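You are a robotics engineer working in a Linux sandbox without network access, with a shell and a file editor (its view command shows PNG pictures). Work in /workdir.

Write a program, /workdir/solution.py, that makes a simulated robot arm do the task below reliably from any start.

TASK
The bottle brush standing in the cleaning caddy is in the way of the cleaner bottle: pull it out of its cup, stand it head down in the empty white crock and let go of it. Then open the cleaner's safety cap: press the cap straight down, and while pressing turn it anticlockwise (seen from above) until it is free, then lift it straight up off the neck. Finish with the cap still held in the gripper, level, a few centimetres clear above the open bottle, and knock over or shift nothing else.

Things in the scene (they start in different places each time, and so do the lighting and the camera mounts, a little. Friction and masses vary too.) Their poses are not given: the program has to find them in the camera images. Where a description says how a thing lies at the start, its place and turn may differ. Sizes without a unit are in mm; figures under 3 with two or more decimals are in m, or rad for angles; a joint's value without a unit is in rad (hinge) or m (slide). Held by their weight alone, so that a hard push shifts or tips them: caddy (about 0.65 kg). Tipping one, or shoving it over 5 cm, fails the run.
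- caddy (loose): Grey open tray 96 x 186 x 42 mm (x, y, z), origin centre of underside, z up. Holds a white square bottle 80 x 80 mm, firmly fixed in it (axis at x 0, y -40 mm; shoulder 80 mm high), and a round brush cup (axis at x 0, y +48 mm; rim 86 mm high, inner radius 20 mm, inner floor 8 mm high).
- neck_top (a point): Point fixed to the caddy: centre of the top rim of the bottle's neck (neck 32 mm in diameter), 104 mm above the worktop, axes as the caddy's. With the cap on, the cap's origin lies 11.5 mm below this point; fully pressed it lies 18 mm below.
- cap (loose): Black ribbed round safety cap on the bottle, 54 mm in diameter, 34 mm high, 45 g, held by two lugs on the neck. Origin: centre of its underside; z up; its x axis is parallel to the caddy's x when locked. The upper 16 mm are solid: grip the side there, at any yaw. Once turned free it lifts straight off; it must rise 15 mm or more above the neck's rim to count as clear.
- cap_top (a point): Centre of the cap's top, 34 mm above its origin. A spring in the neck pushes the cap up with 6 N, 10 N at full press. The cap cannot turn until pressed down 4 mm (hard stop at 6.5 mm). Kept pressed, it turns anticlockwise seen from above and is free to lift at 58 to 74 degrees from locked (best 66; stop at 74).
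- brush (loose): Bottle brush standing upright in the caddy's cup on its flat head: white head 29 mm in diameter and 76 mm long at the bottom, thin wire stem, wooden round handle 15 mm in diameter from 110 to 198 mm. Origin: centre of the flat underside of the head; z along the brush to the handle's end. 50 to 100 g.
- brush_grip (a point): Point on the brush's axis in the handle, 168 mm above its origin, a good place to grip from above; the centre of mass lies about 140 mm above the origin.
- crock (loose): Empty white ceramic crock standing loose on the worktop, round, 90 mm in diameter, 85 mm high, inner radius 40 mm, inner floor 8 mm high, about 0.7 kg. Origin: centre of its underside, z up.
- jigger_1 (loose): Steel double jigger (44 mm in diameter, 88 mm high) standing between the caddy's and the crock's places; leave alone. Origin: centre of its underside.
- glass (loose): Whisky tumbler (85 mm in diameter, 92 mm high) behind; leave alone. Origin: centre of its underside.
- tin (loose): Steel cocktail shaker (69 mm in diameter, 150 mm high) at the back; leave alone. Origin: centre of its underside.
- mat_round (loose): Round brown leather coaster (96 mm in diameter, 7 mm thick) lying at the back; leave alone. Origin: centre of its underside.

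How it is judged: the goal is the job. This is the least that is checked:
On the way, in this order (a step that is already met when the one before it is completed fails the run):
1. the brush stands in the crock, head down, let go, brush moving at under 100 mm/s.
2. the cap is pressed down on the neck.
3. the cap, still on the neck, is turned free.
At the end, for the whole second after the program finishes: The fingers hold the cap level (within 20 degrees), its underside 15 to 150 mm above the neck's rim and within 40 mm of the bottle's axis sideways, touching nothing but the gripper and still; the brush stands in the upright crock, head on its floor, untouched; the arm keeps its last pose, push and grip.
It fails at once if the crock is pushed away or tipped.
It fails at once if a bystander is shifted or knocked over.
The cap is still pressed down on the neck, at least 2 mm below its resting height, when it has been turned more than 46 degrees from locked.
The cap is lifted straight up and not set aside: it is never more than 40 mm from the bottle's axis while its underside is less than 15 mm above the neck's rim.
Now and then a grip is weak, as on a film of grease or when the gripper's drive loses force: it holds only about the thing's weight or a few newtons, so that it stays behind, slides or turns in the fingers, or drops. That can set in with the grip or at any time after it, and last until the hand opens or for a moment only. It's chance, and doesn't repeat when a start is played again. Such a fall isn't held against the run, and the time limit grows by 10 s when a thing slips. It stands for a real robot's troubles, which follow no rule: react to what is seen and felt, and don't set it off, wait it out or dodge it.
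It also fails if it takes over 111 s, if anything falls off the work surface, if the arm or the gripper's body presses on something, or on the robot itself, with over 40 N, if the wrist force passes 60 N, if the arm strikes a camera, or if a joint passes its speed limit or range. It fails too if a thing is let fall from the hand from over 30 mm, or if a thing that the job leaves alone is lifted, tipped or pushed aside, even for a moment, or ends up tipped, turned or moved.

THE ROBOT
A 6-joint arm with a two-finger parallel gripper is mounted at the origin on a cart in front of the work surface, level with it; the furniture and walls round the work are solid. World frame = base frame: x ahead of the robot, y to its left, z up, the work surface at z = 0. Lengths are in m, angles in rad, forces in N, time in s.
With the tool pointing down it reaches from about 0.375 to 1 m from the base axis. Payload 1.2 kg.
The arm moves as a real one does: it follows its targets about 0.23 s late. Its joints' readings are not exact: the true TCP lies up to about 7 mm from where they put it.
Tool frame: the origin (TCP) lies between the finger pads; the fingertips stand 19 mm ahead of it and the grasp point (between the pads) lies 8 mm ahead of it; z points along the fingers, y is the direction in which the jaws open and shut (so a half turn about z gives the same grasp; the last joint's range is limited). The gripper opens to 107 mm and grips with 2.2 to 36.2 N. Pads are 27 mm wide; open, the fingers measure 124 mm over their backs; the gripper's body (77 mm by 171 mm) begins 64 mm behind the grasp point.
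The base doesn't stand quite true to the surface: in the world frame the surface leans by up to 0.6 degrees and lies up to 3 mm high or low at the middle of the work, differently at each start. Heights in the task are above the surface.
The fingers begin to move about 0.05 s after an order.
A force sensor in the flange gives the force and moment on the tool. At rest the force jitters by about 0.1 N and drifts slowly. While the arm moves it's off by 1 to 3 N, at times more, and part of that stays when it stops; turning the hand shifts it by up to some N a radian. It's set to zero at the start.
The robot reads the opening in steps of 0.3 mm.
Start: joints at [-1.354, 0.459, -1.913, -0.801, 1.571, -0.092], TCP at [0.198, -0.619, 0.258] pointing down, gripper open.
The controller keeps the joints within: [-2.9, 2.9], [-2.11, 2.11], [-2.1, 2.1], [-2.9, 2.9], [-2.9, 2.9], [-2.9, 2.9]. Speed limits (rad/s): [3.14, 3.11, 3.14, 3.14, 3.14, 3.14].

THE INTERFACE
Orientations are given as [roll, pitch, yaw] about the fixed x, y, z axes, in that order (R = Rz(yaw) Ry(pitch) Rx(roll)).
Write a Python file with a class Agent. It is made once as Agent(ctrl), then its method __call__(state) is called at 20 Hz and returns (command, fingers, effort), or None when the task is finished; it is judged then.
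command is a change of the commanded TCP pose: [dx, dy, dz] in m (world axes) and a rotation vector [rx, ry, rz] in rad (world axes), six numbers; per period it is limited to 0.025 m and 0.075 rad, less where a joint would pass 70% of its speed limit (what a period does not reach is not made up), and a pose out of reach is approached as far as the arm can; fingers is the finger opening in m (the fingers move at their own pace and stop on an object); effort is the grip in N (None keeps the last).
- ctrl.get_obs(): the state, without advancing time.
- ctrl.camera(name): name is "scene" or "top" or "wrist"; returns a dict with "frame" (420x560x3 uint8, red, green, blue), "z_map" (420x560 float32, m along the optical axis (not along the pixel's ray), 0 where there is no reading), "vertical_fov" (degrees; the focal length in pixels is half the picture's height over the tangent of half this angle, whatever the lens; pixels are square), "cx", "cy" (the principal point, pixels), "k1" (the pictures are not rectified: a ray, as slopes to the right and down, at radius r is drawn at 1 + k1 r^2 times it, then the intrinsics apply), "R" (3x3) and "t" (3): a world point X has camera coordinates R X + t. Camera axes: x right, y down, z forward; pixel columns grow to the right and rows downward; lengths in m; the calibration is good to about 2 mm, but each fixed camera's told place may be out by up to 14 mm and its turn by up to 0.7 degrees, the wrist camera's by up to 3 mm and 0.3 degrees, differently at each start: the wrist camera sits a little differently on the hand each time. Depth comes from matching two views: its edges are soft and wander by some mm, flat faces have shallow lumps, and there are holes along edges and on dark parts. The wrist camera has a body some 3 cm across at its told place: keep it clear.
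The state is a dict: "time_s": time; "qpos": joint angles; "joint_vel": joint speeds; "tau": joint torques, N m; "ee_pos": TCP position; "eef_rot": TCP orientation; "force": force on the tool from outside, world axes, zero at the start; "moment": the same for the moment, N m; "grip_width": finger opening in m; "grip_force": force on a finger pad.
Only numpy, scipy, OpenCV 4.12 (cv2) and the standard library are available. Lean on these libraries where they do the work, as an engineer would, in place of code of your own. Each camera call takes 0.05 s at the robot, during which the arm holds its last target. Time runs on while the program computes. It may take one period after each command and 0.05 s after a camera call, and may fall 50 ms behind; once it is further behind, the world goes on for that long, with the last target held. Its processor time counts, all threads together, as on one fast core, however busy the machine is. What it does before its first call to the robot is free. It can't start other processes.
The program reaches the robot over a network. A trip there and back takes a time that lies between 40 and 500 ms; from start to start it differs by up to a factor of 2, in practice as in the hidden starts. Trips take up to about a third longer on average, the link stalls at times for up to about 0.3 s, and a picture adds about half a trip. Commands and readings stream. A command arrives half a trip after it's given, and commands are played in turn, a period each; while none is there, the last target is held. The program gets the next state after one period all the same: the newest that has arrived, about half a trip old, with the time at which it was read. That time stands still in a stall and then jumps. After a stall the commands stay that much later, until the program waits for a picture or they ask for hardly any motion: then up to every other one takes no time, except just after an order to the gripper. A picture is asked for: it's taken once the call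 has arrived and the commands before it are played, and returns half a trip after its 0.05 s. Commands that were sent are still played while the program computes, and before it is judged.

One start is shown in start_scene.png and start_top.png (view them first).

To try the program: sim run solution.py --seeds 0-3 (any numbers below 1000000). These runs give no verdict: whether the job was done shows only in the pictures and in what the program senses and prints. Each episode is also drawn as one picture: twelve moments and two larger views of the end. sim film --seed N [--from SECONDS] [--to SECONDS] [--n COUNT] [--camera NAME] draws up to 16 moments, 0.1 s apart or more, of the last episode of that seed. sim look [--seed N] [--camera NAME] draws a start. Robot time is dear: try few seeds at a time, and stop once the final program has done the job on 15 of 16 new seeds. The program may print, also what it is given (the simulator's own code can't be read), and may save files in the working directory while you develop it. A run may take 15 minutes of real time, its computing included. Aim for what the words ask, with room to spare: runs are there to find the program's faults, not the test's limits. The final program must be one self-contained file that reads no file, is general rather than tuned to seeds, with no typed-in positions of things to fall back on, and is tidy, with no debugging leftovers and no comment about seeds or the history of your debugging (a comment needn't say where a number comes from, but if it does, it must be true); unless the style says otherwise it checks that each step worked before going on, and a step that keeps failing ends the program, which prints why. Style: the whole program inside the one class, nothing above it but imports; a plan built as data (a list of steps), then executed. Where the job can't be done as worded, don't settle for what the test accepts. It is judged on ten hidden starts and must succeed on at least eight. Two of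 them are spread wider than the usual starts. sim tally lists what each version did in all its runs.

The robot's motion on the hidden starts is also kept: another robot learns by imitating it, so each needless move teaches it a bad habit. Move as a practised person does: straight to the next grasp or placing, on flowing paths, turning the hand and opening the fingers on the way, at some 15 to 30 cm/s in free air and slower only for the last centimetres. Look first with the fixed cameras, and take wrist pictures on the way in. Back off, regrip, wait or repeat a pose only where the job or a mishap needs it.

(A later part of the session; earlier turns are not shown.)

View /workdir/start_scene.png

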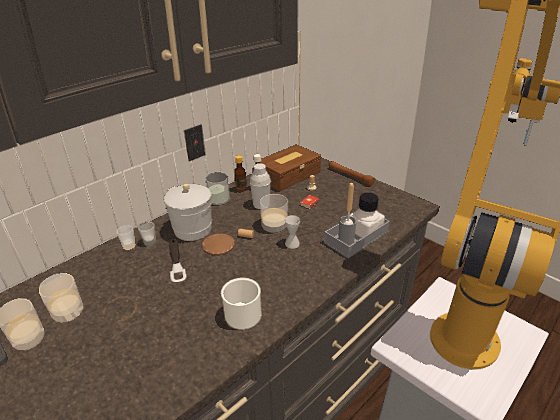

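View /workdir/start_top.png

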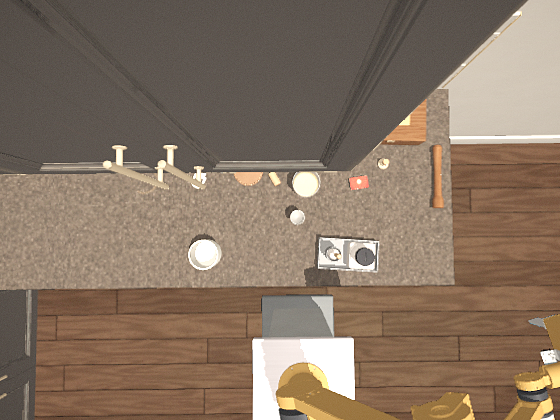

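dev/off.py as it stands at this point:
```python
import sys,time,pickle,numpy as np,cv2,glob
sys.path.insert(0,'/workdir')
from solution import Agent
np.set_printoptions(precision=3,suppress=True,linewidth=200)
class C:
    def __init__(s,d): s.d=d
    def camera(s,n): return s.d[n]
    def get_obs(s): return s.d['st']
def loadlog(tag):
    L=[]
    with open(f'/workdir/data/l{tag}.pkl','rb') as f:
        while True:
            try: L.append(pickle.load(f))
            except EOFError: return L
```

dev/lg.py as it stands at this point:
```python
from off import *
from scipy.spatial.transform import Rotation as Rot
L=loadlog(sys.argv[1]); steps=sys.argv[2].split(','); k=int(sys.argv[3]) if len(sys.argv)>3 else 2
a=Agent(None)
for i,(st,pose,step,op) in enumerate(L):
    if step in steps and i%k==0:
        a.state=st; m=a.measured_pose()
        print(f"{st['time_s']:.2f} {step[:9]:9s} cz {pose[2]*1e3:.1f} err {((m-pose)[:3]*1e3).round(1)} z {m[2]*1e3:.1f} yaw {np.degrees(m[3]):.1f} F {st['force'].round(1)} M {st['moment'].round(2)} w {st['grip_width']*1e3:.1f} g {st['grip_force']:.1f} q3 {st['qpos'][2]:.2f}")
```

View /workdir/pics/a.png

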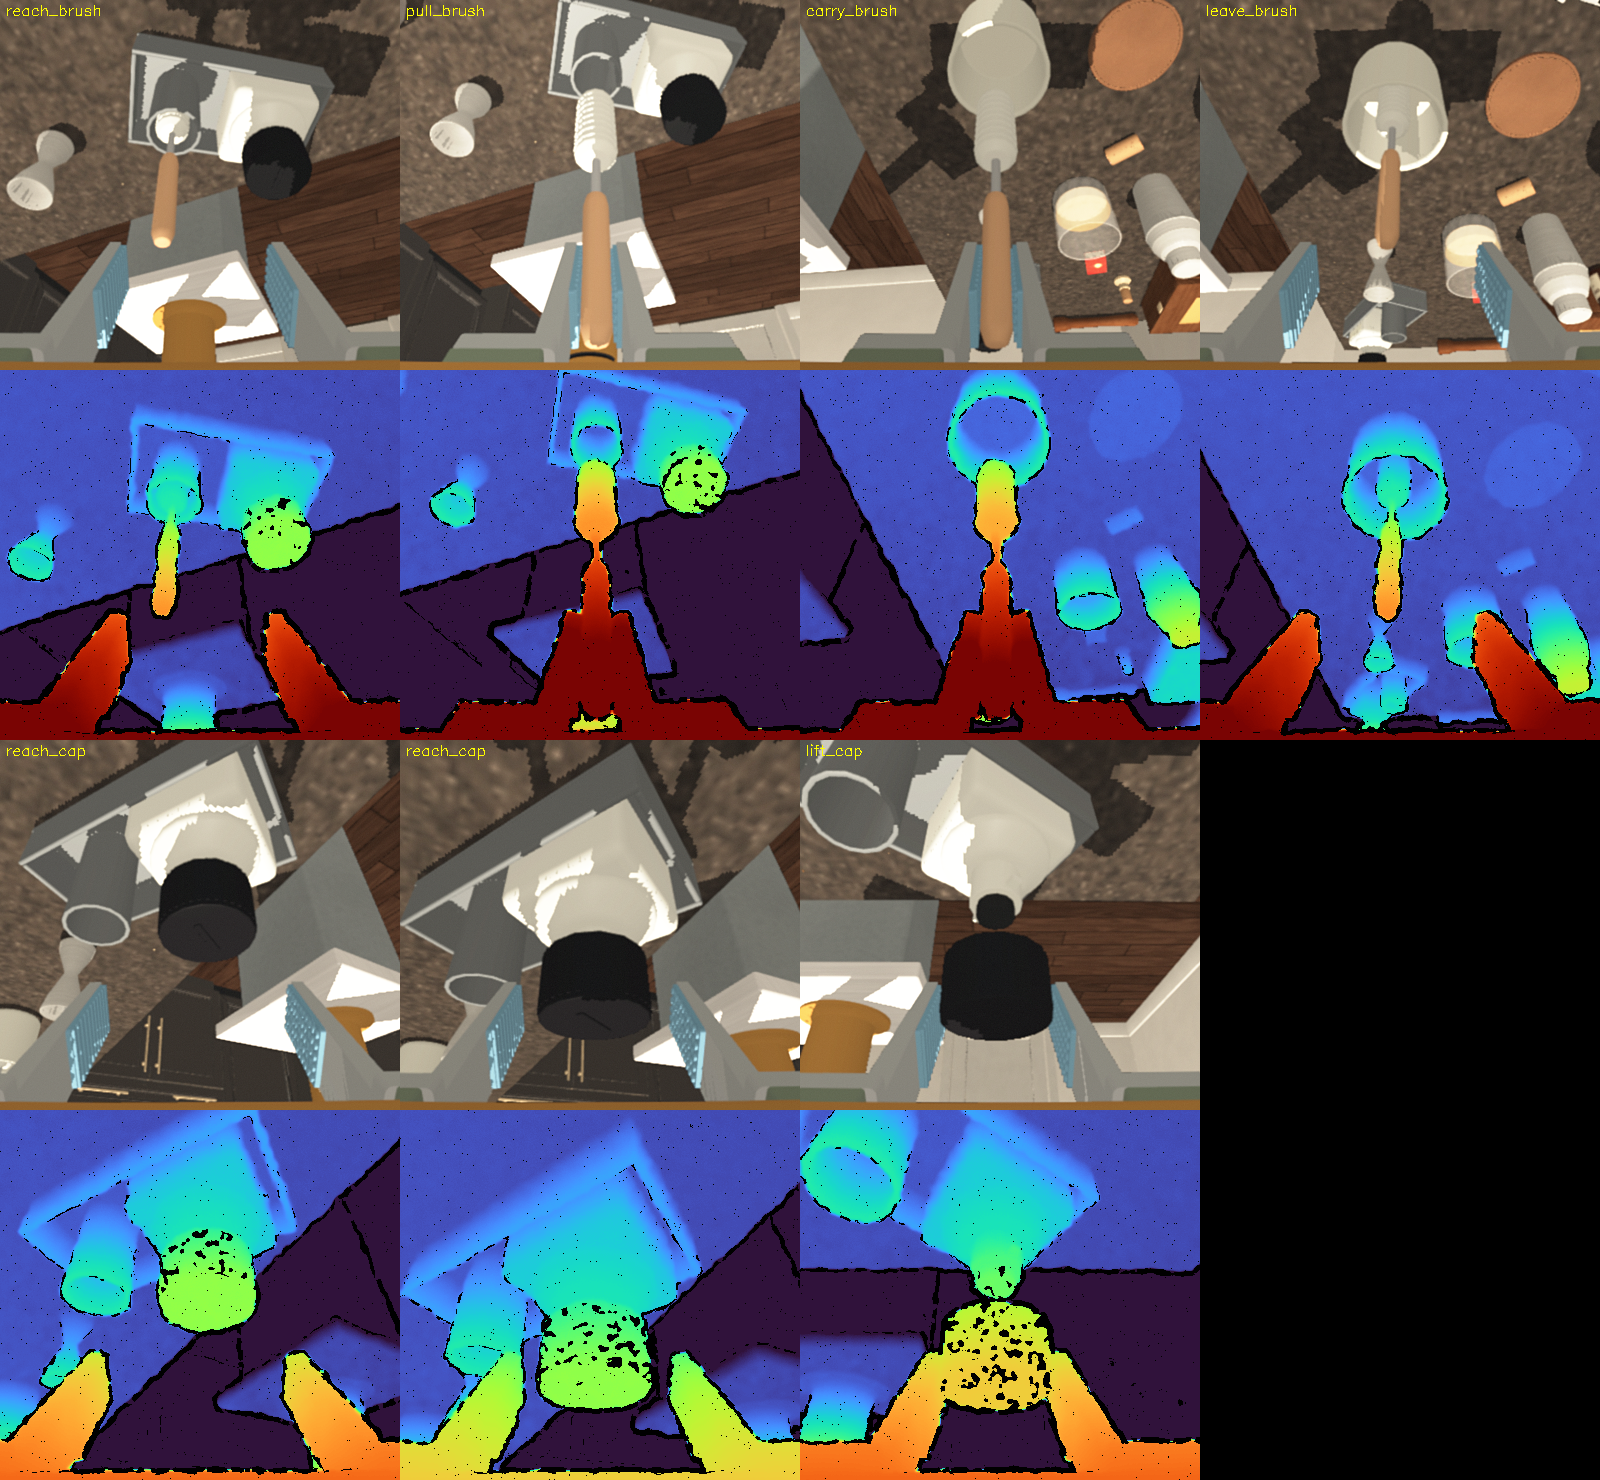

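```bash
cd /workdir; cat > dev/t2.py <<'E'
from off import *
from scipy.spatial.transform import Rotation as Rot
from scipy.optimize import least_squares
ims=[]
for tag in ('5817','6899'):
  for f in sorted(glob.glob(f'/workdir/data/p{tag}_*')):
    n,c,st,pose,step,known=pickle.load(open(f,'rb'))
    if n!='wrist': continue
    a=Agent(C({'wrist':c,'st':st})); v=a.picture('wrist')
    # tool frame from camera pose
    d0=pickle.load(open('/workdir/data/g0.pkl','rb')); R0=Rot.from_euler('xyz',d0['st']['eef_rot']).as_matrix(); c0=d0['wrist']
    Rt=c['R'].T@c0['R']@R0; tcp=v['eye']-Rt@R0.T@(-c0['R'].T@c0['t']-d0['st']['ee_pos'])
    T=(v['points']-tcp)@Rt; w=st['grip_width']
    pad=v['sound']&(abs(T[...,0])<.008)&(T[...,2]>-.025)&(T[...,2]<.01)&(abs(abs(T[...,1])-w/2)<.007)
    y=T[pad][:,1]
    print(tag,step,'w',w,'pads',(np.median(y[y>0])+np.median(y[y<0]))*500,(np.median(y[y>0])-np.median(y[y<0]))*1000,len(y), 'lag',(tcp+Rt[:,2]*.008-pose[:3])*1e3)
    if 'brush' in step:
        fr=c['frame'].astype(np.float32)
        sat=(fr[...,0]-fr[...,2])/np.maximum(fr[...,0],1)
        ctr=pose[:3]-[0,0,.078 if step in('reach_brush','leave_brush') else 0]
        m=v['sound']&(np.linalg.norm(v['points']-ctr,axis=-1)<.075)&(T[...,2]>-.05)
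        print('  sat hist',np.histogram(sat[m],np.arange(0,.65,.05))[0])
        m&=sat>.27
        k,lab,stats,_=cv2.connectedComponentsWithStats(m.astype(np.uint8)); m=lab==1+stats[1:,4].argmax()
        p=v['points'][m]; core=cv2.erode(cv2.morphologyEx(m.astype(np.uint8),cv2.MORPH_CLOSE,np.ones((3,3))),np.ones((7,7)))>0
        q=v['points'][core&m]; mid=q.mean(0); ax=np.linalg.svd(q-mid,full_matrices=False)[2][0]; ax*=np.sign(ax[2])
        away=mid-v['eye']; away-=ax*(away@ax); away/=np.linalg.norm(away); mid=mid+.0068*away
        s=np.percentile((p-mid)@ax,[.5,99.5]); print('  axis',ax,'len',s[1]-s[0],'low',mid+s[0]*ax,'top',mid+s[1]*ax,'surf',a.surface_height(v,mid),'tool',(mid+s[0]*ax-tcp)@Rt*1e3,(mid-tcp)@Rt*1e3)
    else:
        cen=known['cap']+([0,0,.05] if step=='lift_cap' else 0)
        fr=c['frame'].max(-1)
        m=a.near(v,cen,.05,cen[2]-.036,cen[2]+.02)
        print('  val hist',np.histogram(fr[m],np.arange(0,260,20))[0]); m&=fr<90
        p=v['points'][m][::3]
        for tilt in (0,1):
            def mis(x):
                ax=np.r_[x[3:]*tilt,1]; ax/=np.linalg.norm(ax); h=(p-x[:3])@ax
                return np.maximum(np.linalg.norm(p-x[:3]-np.outer(h,ax),axis=1)-.027,h)
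            r=least_squares(mis,np.r_[cen,0,0],loss='cauchy',f_scale=.0015,x_scale=[1,1,1,30,30]); print('  cap',r.x*1e3,np.median(abs(r.fun))*1e3,len(p),'tool',(r.x[:3]-tcp)@Rt*1e3,'surf',a.surface_height(v,cen))
        ims.append(np.clip(c['frame'][100:330,180:380,::-1].astype(int)*4,0,255).astype(np.uint8))
cv2.imwrite('/workdir/pics/a.png',cv2.resize(np.vstack([np.hstack(ims[:3]),np.hstack(ims[3:])]),None,fx=2.2,fy=2.2))
E
python3 dev/t2.py
```

View /workdir/pics/a.png

```text
5817 reach_brush w 0.069916 pads 1.17655086324054 69.63638338357607 126 lag [-12.136 -16.78    4.263]
  sat hist [   0    3   31    0    4   26    5    9   12 1053    2    0]
  axis [-0.014  0.005  1.   ] len 0.08020766566385613 low [ 0.475 -0.195  0.132] top [ 0.473 -0.194  0.212] surf 0.007535232042198308 tool [ 38.045 -20.484 122.94 ] [ 11.952 -20.485  78.615]
5817 pull_brush w 0.014168 pads 0.5683422766246057 5.704346720343247 1435 lag [  0.731  -0.676 -14.165]
  sat hist [  12 1318   91    1    1   12   10    5   61 3335    2    0]
  axis [-0.023 -0.001  1.   ] len 0.08144411389083836 low [ 0.474 -0.196  0.251] top [ 0.472 -0.196  0.332] surf 0.007762563012634025 tool [23.475  0.596 49.119] [-3.596  1.089  5.938]
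5817 carry_brush w 0.014168 pads 0.46877931737568834 5.843890734984002 1425 lag [ -5.056 -20.111   2.173]
  sat hist [  29  859  613    1    1    7    2    1    4 3083  326    0]
  axis [ 0.01  -0.019  1.   ] len 0.08055436406815074 low [0.513 0.233 0.241] top [0.514 0.231 0.321] surf 0.011454946082221584 tool [22.818  0.438 48.417] [-3.82   1.047  5.798]
5817 leave_brush w 0.08008 pads 1.27984093986502 79.65810556894482 358 lag [ 0.675 -3.006 -9.821]
  sat hist [   2   14   33    0    0    0    0    0    0 1237   59    0]
  axis [-0.021 -0.02   1.   ] len 0.07954764195878804 low [0.513 0.244 0.136] top [0.511 0.243 0.215] surf 0.010044943788536195 tool [ 40.486  -3.707 112.443] [13.932 -4.565 70.257]
5817 reach_cap w 0.089936 pads 1.1940838379332421 90.0131528827345 674 lag [ 2.442 15.817  5.395]
  val hist [  27 2963 3710    0    0    0    0    0    0    0    0    0]
  cap [ 427.25  -270.451  132.923    0.       0.   ] 0.36839204442523643 2234 tool [29.555  6.912 39.323] surf 0.006841129028740456
  cap [ 427.006 -270.584  132.907  -15.525   -8.189] 0.34291988585812105 2234 tool [29.563  7.19  39.337] surf 0.006841129028740456
5817 reach_cap w 0.075152 pads 1.1894739690017433 74.52572947728089 287 lag [ 0.218 -0.539  1.27 ]
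  val hist [  87 5068 2341    3    0    0 1123  194   52   27   17   37]
  cap [ 426.992 -270.666  132.909    0.       0.   ] 0.32713072162293516 2500 tool [-3.402  0.294  4.7  ] surf 0.006805588387351412
  cap [ 426.931 -270.751  132.93    -4.145   -5.4  ] 0.31996164168018815 2500 tool [-3.377  0.385  4.651] surf 0.006805588387351412
5817 lift_cap w 0.053284 pads 1.1631699355583933 47.454365704550916 334 lag [ 0.029 -0.216 -0.274]
  val hist [  11 6859  156   18   20   20  576 1032    1    0    0    0]
  cap [ 427.057 -271.714  183.034    0.       0.   ] 0.3415163191549976 2351 tool [-3.508  1.041  4.177] surf 0.006940927610818705
  cap [ 426.993 -271.866  183.002   -4.203  -10.77 ] 0.3279554368185474 2351 tool [-3.538  1.192  4.244] surf 0.006940927610818705
6899 reach_brush w 0.069916 pads -1.8269631360781322 69.76913349574897 188 lag [ -2.59  -19.738   2.559]
  sat hist [   0    0    0   75    2    1    1    1    1  151 1360    0]
  axis [-0.01 -0.01  1.  ] len 0.08090151275811455 low [0.429 0.156 0.13 ] top [0.428 0.156 0.211] surf 0.005888675524250035 tool [ 65.909   6.003 107.336] [35.268  6.291 69.268]
6899 pull_brush w 0.014168 pads -0.9031095212429612 5.832843028130134 1341 lag [  0.83   -0.114 -14.286]
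  sat hist [  17   21   34 1386   65    5    0    1   15 2118 1560    0]
  axis [-0.012  0.     1.   ] len 0.08296194068779006 low [0.428 0.157 0.248] top [0.427 0.157 0.331] surf 0.006303100645598224 tool [29.289 -1.802 47.373] [-2.425 -2.     7.313]
6899 carry_brush w 0.014168 pads -0.9286370947905025 5.880593445504499 1337 lag [-13.066  17.09    1.894]
  sat hist [  14   22   29 1526    2    2    1    2   18 2674  963    0]
  axis [-0.005  0.013  1.   ] len 0.08250017823009823 low [ 0.525 -0.241  0.238] top [ 0.524 -0.24   0.321] surf 0.0053380094446662234 tool [29.148 -1.622 47.058] [-2.56  -2.073  7.171]
6899 leave_brush w 0.08008 pads -1.817839835250131 79.98828404609395 444 lag [ -2.353   0.844 -10.589]
  sat hist [  1   1   5  68   5   3   7  10 284 830 340   0]
  axis [-0.003  0.021  1.   ] len 0.08334700160997525 low [ 0.542 -0.245  0.127] top [ 0.542 -0.243  0.211] surf 0.00533117892415162 tool [ 50.798  -2.475 109.623] [19.358 -3.336 70.065]
6899 reach_cap w 0.089936 pads -1.7642421137962112 90.00165557043138 674 lag [  3.797 -14.845   7.924]
  val hist [   0 2261 2830  132    5    2    3    0    0    0    0    0]
  cap [473.524  80.62  131.578   0.      0.   ] 0.34464158877074713 1741 tool [ 13.835 -12.866  60.105] surf 0.0051030714821690675
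  cap [473.541  80.64  131.581   1.175   1.403] 0.34385194798803775 1741 tool [ 13.839 -12.892  60.098] surf 0.0051030714821690675
6899 reach_cap w 0.075152 pads -1.8886605113130375 74.80954112746157 267 lag [ 0.354 -0.392  1.213]
  val hist [   0 5145 2048    0    0    2  485  576  228   44   28   40]
  cap [473.448  80.363 131.504   0.      0.   ] 0.3527783402880024 2398 tool [-3.669  0.012  4.97 ] surf 0.00507230227663402
  cap [473.425  80.255 131.526  -1.423  -6.636] 0.34547740739900423 2398 tool [-3.669  0.121  4.939] surf 0.00507230227663402
6899 lift_cap w 0.053284 pads -0.34200791675764036 46.891433209502125 181 lag [ 0.007 -0.261 -0.218]
  val hist [ 102 6653  142   13   32  863  807  184    0    0    0    0]
  cap [472.586  81.897 175.539   0.      0.   ] 0.33282075719386417 2308 tool [ 0.685 -1.796  8.161] surf 0.005651848997798516
  cap [472.622  82.006 175.588   2.181   6.978] 0.3300047327487736 2308 tool [ 0.721 -1.853  8.056] surf 0.005651848997798516
```

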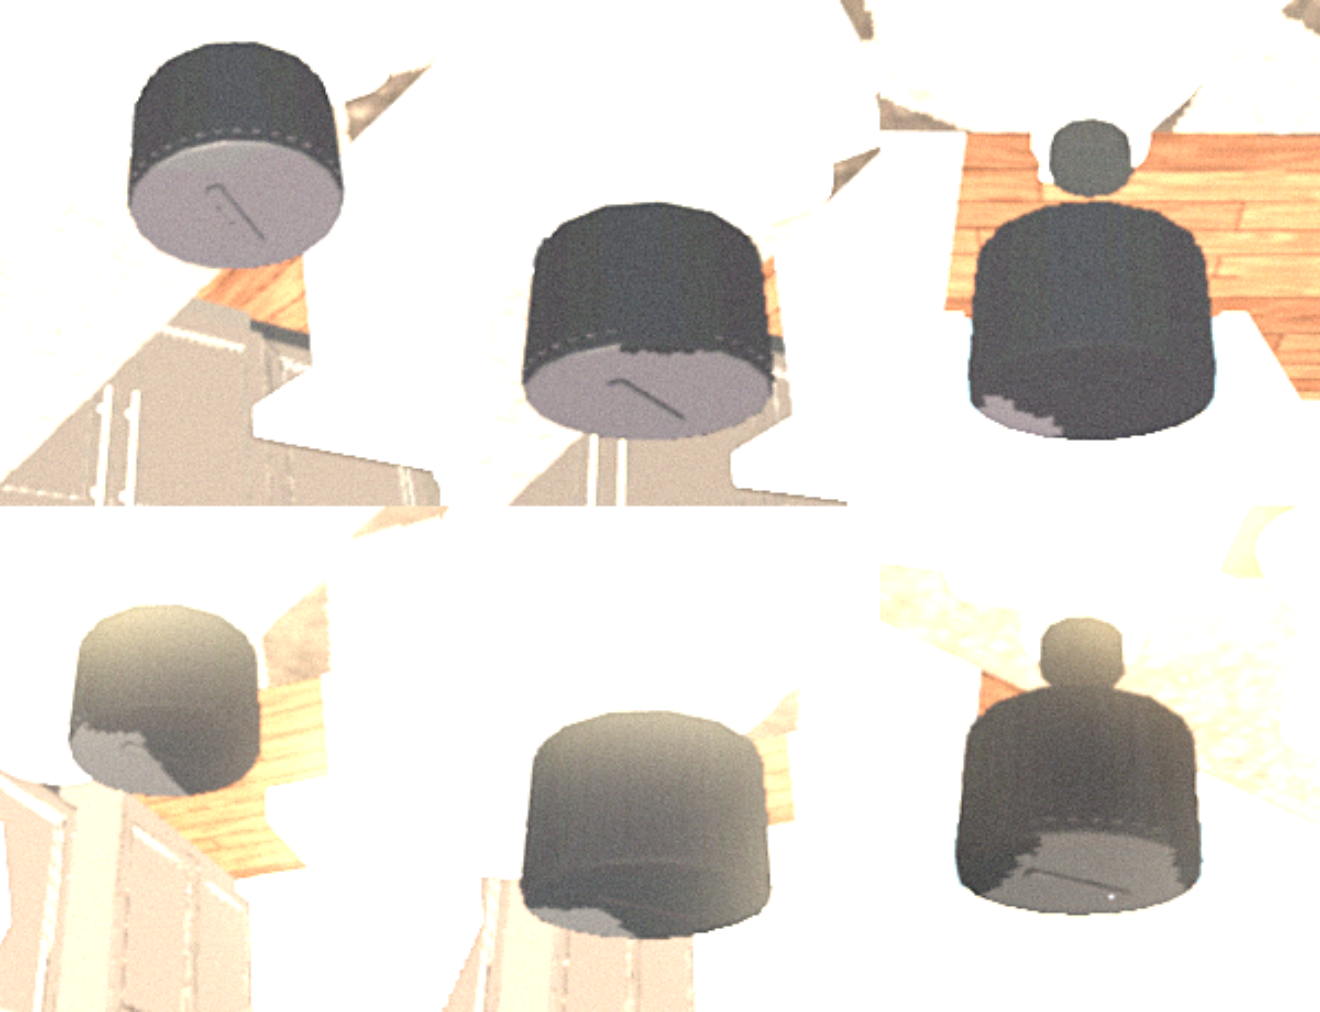

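```bash
cd /workdir; python3 dev/lg.py 6899 lift_cap 1 | cut -c1-150; sim film --seed 1 --from 24 --to 26 --n 16 --camera wrist
```

```text
23.68 lift_cap  cz 116.4 err [ 1.2 -0.3  2.9] z 119.3 yaw 42.4 F [-4.5  6.8 26.6] M [-1.95  3.24 -0.55] w 53.3 g 36.0 q3 -2.00
23.73 lift_cap  cz 116.6 err [ 1.2 -0.2  2.7] z 119.2 yaw 42.4 F [-4.3  7.1 26.2] M [-1.95  3.24 -0.58] w 53.3 g 36.0 q3 -2.00
23.77 lift_cap  cz 117.0 err [ 1.2 -0.2  2.2] z 119.2 yaw 42.5 F [-4.2  7.2 26.6] M [-1.96  3.26 -0.57] w 53.3 g 36.0 q3 -2.00
23.82 lift_cap  cz 117.7 err [ 1.1 -0.2  1.5] z 119.2 yaw 42.5 F [-3.6  6.8 26.4] M [-1.94  3.25 -0.57] w 53.3 g 36.0 q3 -2.00
23.88 lift_cap  cz 118.8 err [ 1.2 -0.3  0.4] z 119.3 yaw 42.5 F [-4.1  7.3 26.6] M [-1.94  3.25 -0.57] w 53.3 g 36.0 q3 -2.00
23.93 lift_cap  cz 120.1 err [ 1.2 -0.2 -0.9] z 119.2 yaw 42.5 F [-4.3  7.1 26.4] M [-1.95  3.25 -0.58] w 53.3 g 36.0 q3 -2.00
23.98 lift_cap  cz 121.6 err [ 1.2 -0.2 -2.4] z 119.2 yaw 42.5 F [-4.   6.8 26.2] M [-1.95  3.24 -0.59] w 53.3 g 36.0 q3 -2.00
24.02 lift_cap  cz 123.1 err [ 1.2 -0.2 -3.9] z 119.2 yaw 42.5 F [-3.9  7.2 25.7] M [-1.9   3.17 -0.56] w 53.3 g 36.0 q3 -2.00
24.07 lift_cap  cz 124.6 err [ 1.2 -0.2 -5.3] z 119.3 yaw 42.5 F [-4.   6.8 24.4] M [-1.8   3.   -0.53] w 53.3 g 36.0 q3 -2.00
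24.12 lift_cap  cz 126.1 err [ 1.1 -0.2 -6.8] z 119.3 yaw 42.5 F [-3.2  6.2 21.7] M [-1.6   2.6  -0.42] w 53.3 g 36.0 q3 -2.00
24.18 lift_cap  cz 127.6 err [ 1.2 -0.3 -8.3] z 119.3 yaw 42.5 F [-2.3  5.9 16.9] M [-1.25  1.99 -0.28] w 53.3 g 36.0 q3 -2.00
24.23 lift_cap  cz 129.1 err [ 1.1 -0.2 -9.8] z 119.3 yaw 42.5 F [-1.1  5.4 10. ] M [-0.8   1.15 -0.06] w 53.3 g 36.0 q3 -2.00
24.27 lift_cap  cz 130.6 err [  1.1  -0.2 -11.1] z 119.5 yaw 42.5 F [1.  4.8 5.5] M [-0.46  0.36  0.19] w 53.3 g 36.0 q3 -2.00
24.32 lift_cap  cz 132.2 err [  1.   -0.3 -12.2] z 119.9 yaw 42.5 F [2.2 5.5 5.1] M [-0.39  0.18  0.29] w 53.3 g 36.0 q3 -2.00
24.38 lift_cap  cz 134.0 err [  1.1  -0.2 -13.2] z 120.8 yaw 42.5 F [2.5 5.2 4.2] M [-0.35  0.09  0.32] w 53.3 g 36.0 q3 -2.00
24.43 lift_cap  cz 136.3 err [  1.1  -0.2 -14.3] z 122.0 yaw 42.5 F [2.7 4.8 3. ] M [-0.31  0.04  0.33] w 53.3 g 36.0 q3 -2.00
24.48 lift_cap  cz 139.3 err [  1.1  -0.2 -16. ] z 123.3 yaw 42.5 F [2.5 4.7 2.3] M [-0.25 -0.06  0.35] w 53.3 g 36.0 q3 -2.00
24.52 lift_cap  cz 143.0 err [  1.   -0.3 -18.4] z 124.6 yaw 42.5 F [3.  5.1 1.2] M [-0.2  -0.13  0.35] w 53.3 g 36.0 q3 -2.00
24.57 lift_cap  cz 147.4 err [  1.   -0.2 -21.4] z 126.0 yaw 42.5 F [2.5 4.8 1. ] M [-0.15 -0.19  0.37] w 53.3 g 36.0 q3 -2.00
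24.62 lift_cap  cz 152.2 err [  0.9  -0.2 -24.8] z 127.4 yaw 42.5 F [2.6 5.5 0.2] M [-0.08 -0.28  0.4 ] w 53.3 g 36.0 q3 -2.00
24.68 lift_cap  cz 157.2 err [  0.6  -0.1 -28.3] z 128.9 yaw 42.6 F [ 2.9  5.4 -0.4] M [ 0.02 -0.34  0.36] w 53.3 g 36.0 q3 -1.99
24.73 lift_cap  cz 162.1 err [ -0.5   0.1 -32. ] z 130.1 yaw 42.7 F [ 0.8  6.5 -3.4] M [ 0.46 -0.36  0.08] w 53.3 g 36.0 q3 -1.99
24.77 lift_cap  cz 166.7 err [ -1.2   0.  -35.1] z 131.6 yaw 42.7 F [ 1.   6.4 -4.1] M [ 0.48 -0.37  0.05] w 53.3 g 36.0 q3 -1.99
24.82 lift_cap  cz 170.5 err [ -1.2   0.  -36.8] z 133.7 yaw 42.7 F [ 0.3  6.6 -4.2] M [ 0.47 -0.38  0.05] w 53.3 g 36.0 q3 -1.99
24.88 lift_cap  cz 173.4 err [ -1.   -0.  -36.9] z 136.5 yaw 42.7 F [ 0.2  6.1 -3.9] M [ 0.46 -0.37  0.06] w 53.3 g 36.0 q3 -1.99
24.93 lift_cap  cz 175.2 err [ -0.7  -0.  -35.3] z 139.8 yaw 42.7 F [ 0.3  6.5 -4.3] M [ 0.47 -0.38  0.06] w 53.3 g 36.0 q3 -1.99
24.98 lift_cap  cz 176.0 err [ -0.5  -0.  -32.4] z 143.6 yaw 42.7 F [ 0.5  5.8 -4.8] M [ 0.46 -0.37  0.05] w 53.3 g 36.0 q3 -1.99
25.02 lift_cap  cz 176.3 err [ -0.3  -0.  -28.4] z 147.9 yaw 42.7 F [ 0.8  6.2 -3.7] M [ 0.47 -0.38  0.06] w 53.3 g 36.0 q3 -1.98
25.07 lift_cap  cz 176.4 err [ -0.1  -0.  -23.9] z 152.4 yaw 42.6 F [ 0.7  6.2 -3.3] M [ 0.47 -0.37  0.05] w 53.3 g 36.0 q3 -1.98
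25.12 lift_cap  cz 176.4 err [  0.    0.  -19.4] z 157.0 yaw 42.6 F [ 0.6  6.4 -3.6] M [ 0.46 -0.36  0.05] w 53.3 g 36.0 q3 -1.98
25.18 lift_cap  cz 176.4 err [  0.2  -0.  -14.9] z 161.4 yaw 42.6 F [ 1.   6.5 -3.1] M [ 0.46 -0.37  0.05] w 53.3 g 36.0 q3 -1.97
25.23 lift_cap  cz 176.4 err [  0.3   0.  -10.9] z 165.4 yaw 42.6 F [ 0.   6.2 -3.4] M [ 0.47 -0.37  0.06] w 53.3 g 36.0 q3 -1.97
25.27 lift_cap  cz 176.4 err [ 0.4  0.  -7.6] z 168.8 yaw 42.6 F [ 0.5  6.3 -3.1] M [ 0.46 -0.35  0.04] w 53.3 g 36.0 q3 -1.97
25.32 lift_cap  cz 176.4 err [ 0.4 -0.  -4.9] z 171.4 yaw 42.6 F [ 0.9  6.2 -3.2] M [ 0.46 -0.33  0.05] w 53.3 g 36.0 q3 -1.96
25.38 lift_cap  cz 176.4 err [ 0.3 -0.1 -3.1] z 173.3 yaw 42.6 F [-0.1  6.5 -4. ] M [ 0.47 -0.36  0.05] w 53.3 g 36.0 q3 -1.96
25.43 lift_cap  cz 176.4 err [ 0.2 -0.1 -1.9] z 174.5 yaw 42.6 F [-0.1  6.5 -3.3] M [ 0.45 -0.36  0.03] w 53.3 g 36.0 q3 -1.96
picture: /workdir/pics/part_1_1.png
```

View /workdir/pics/part_1_1.png

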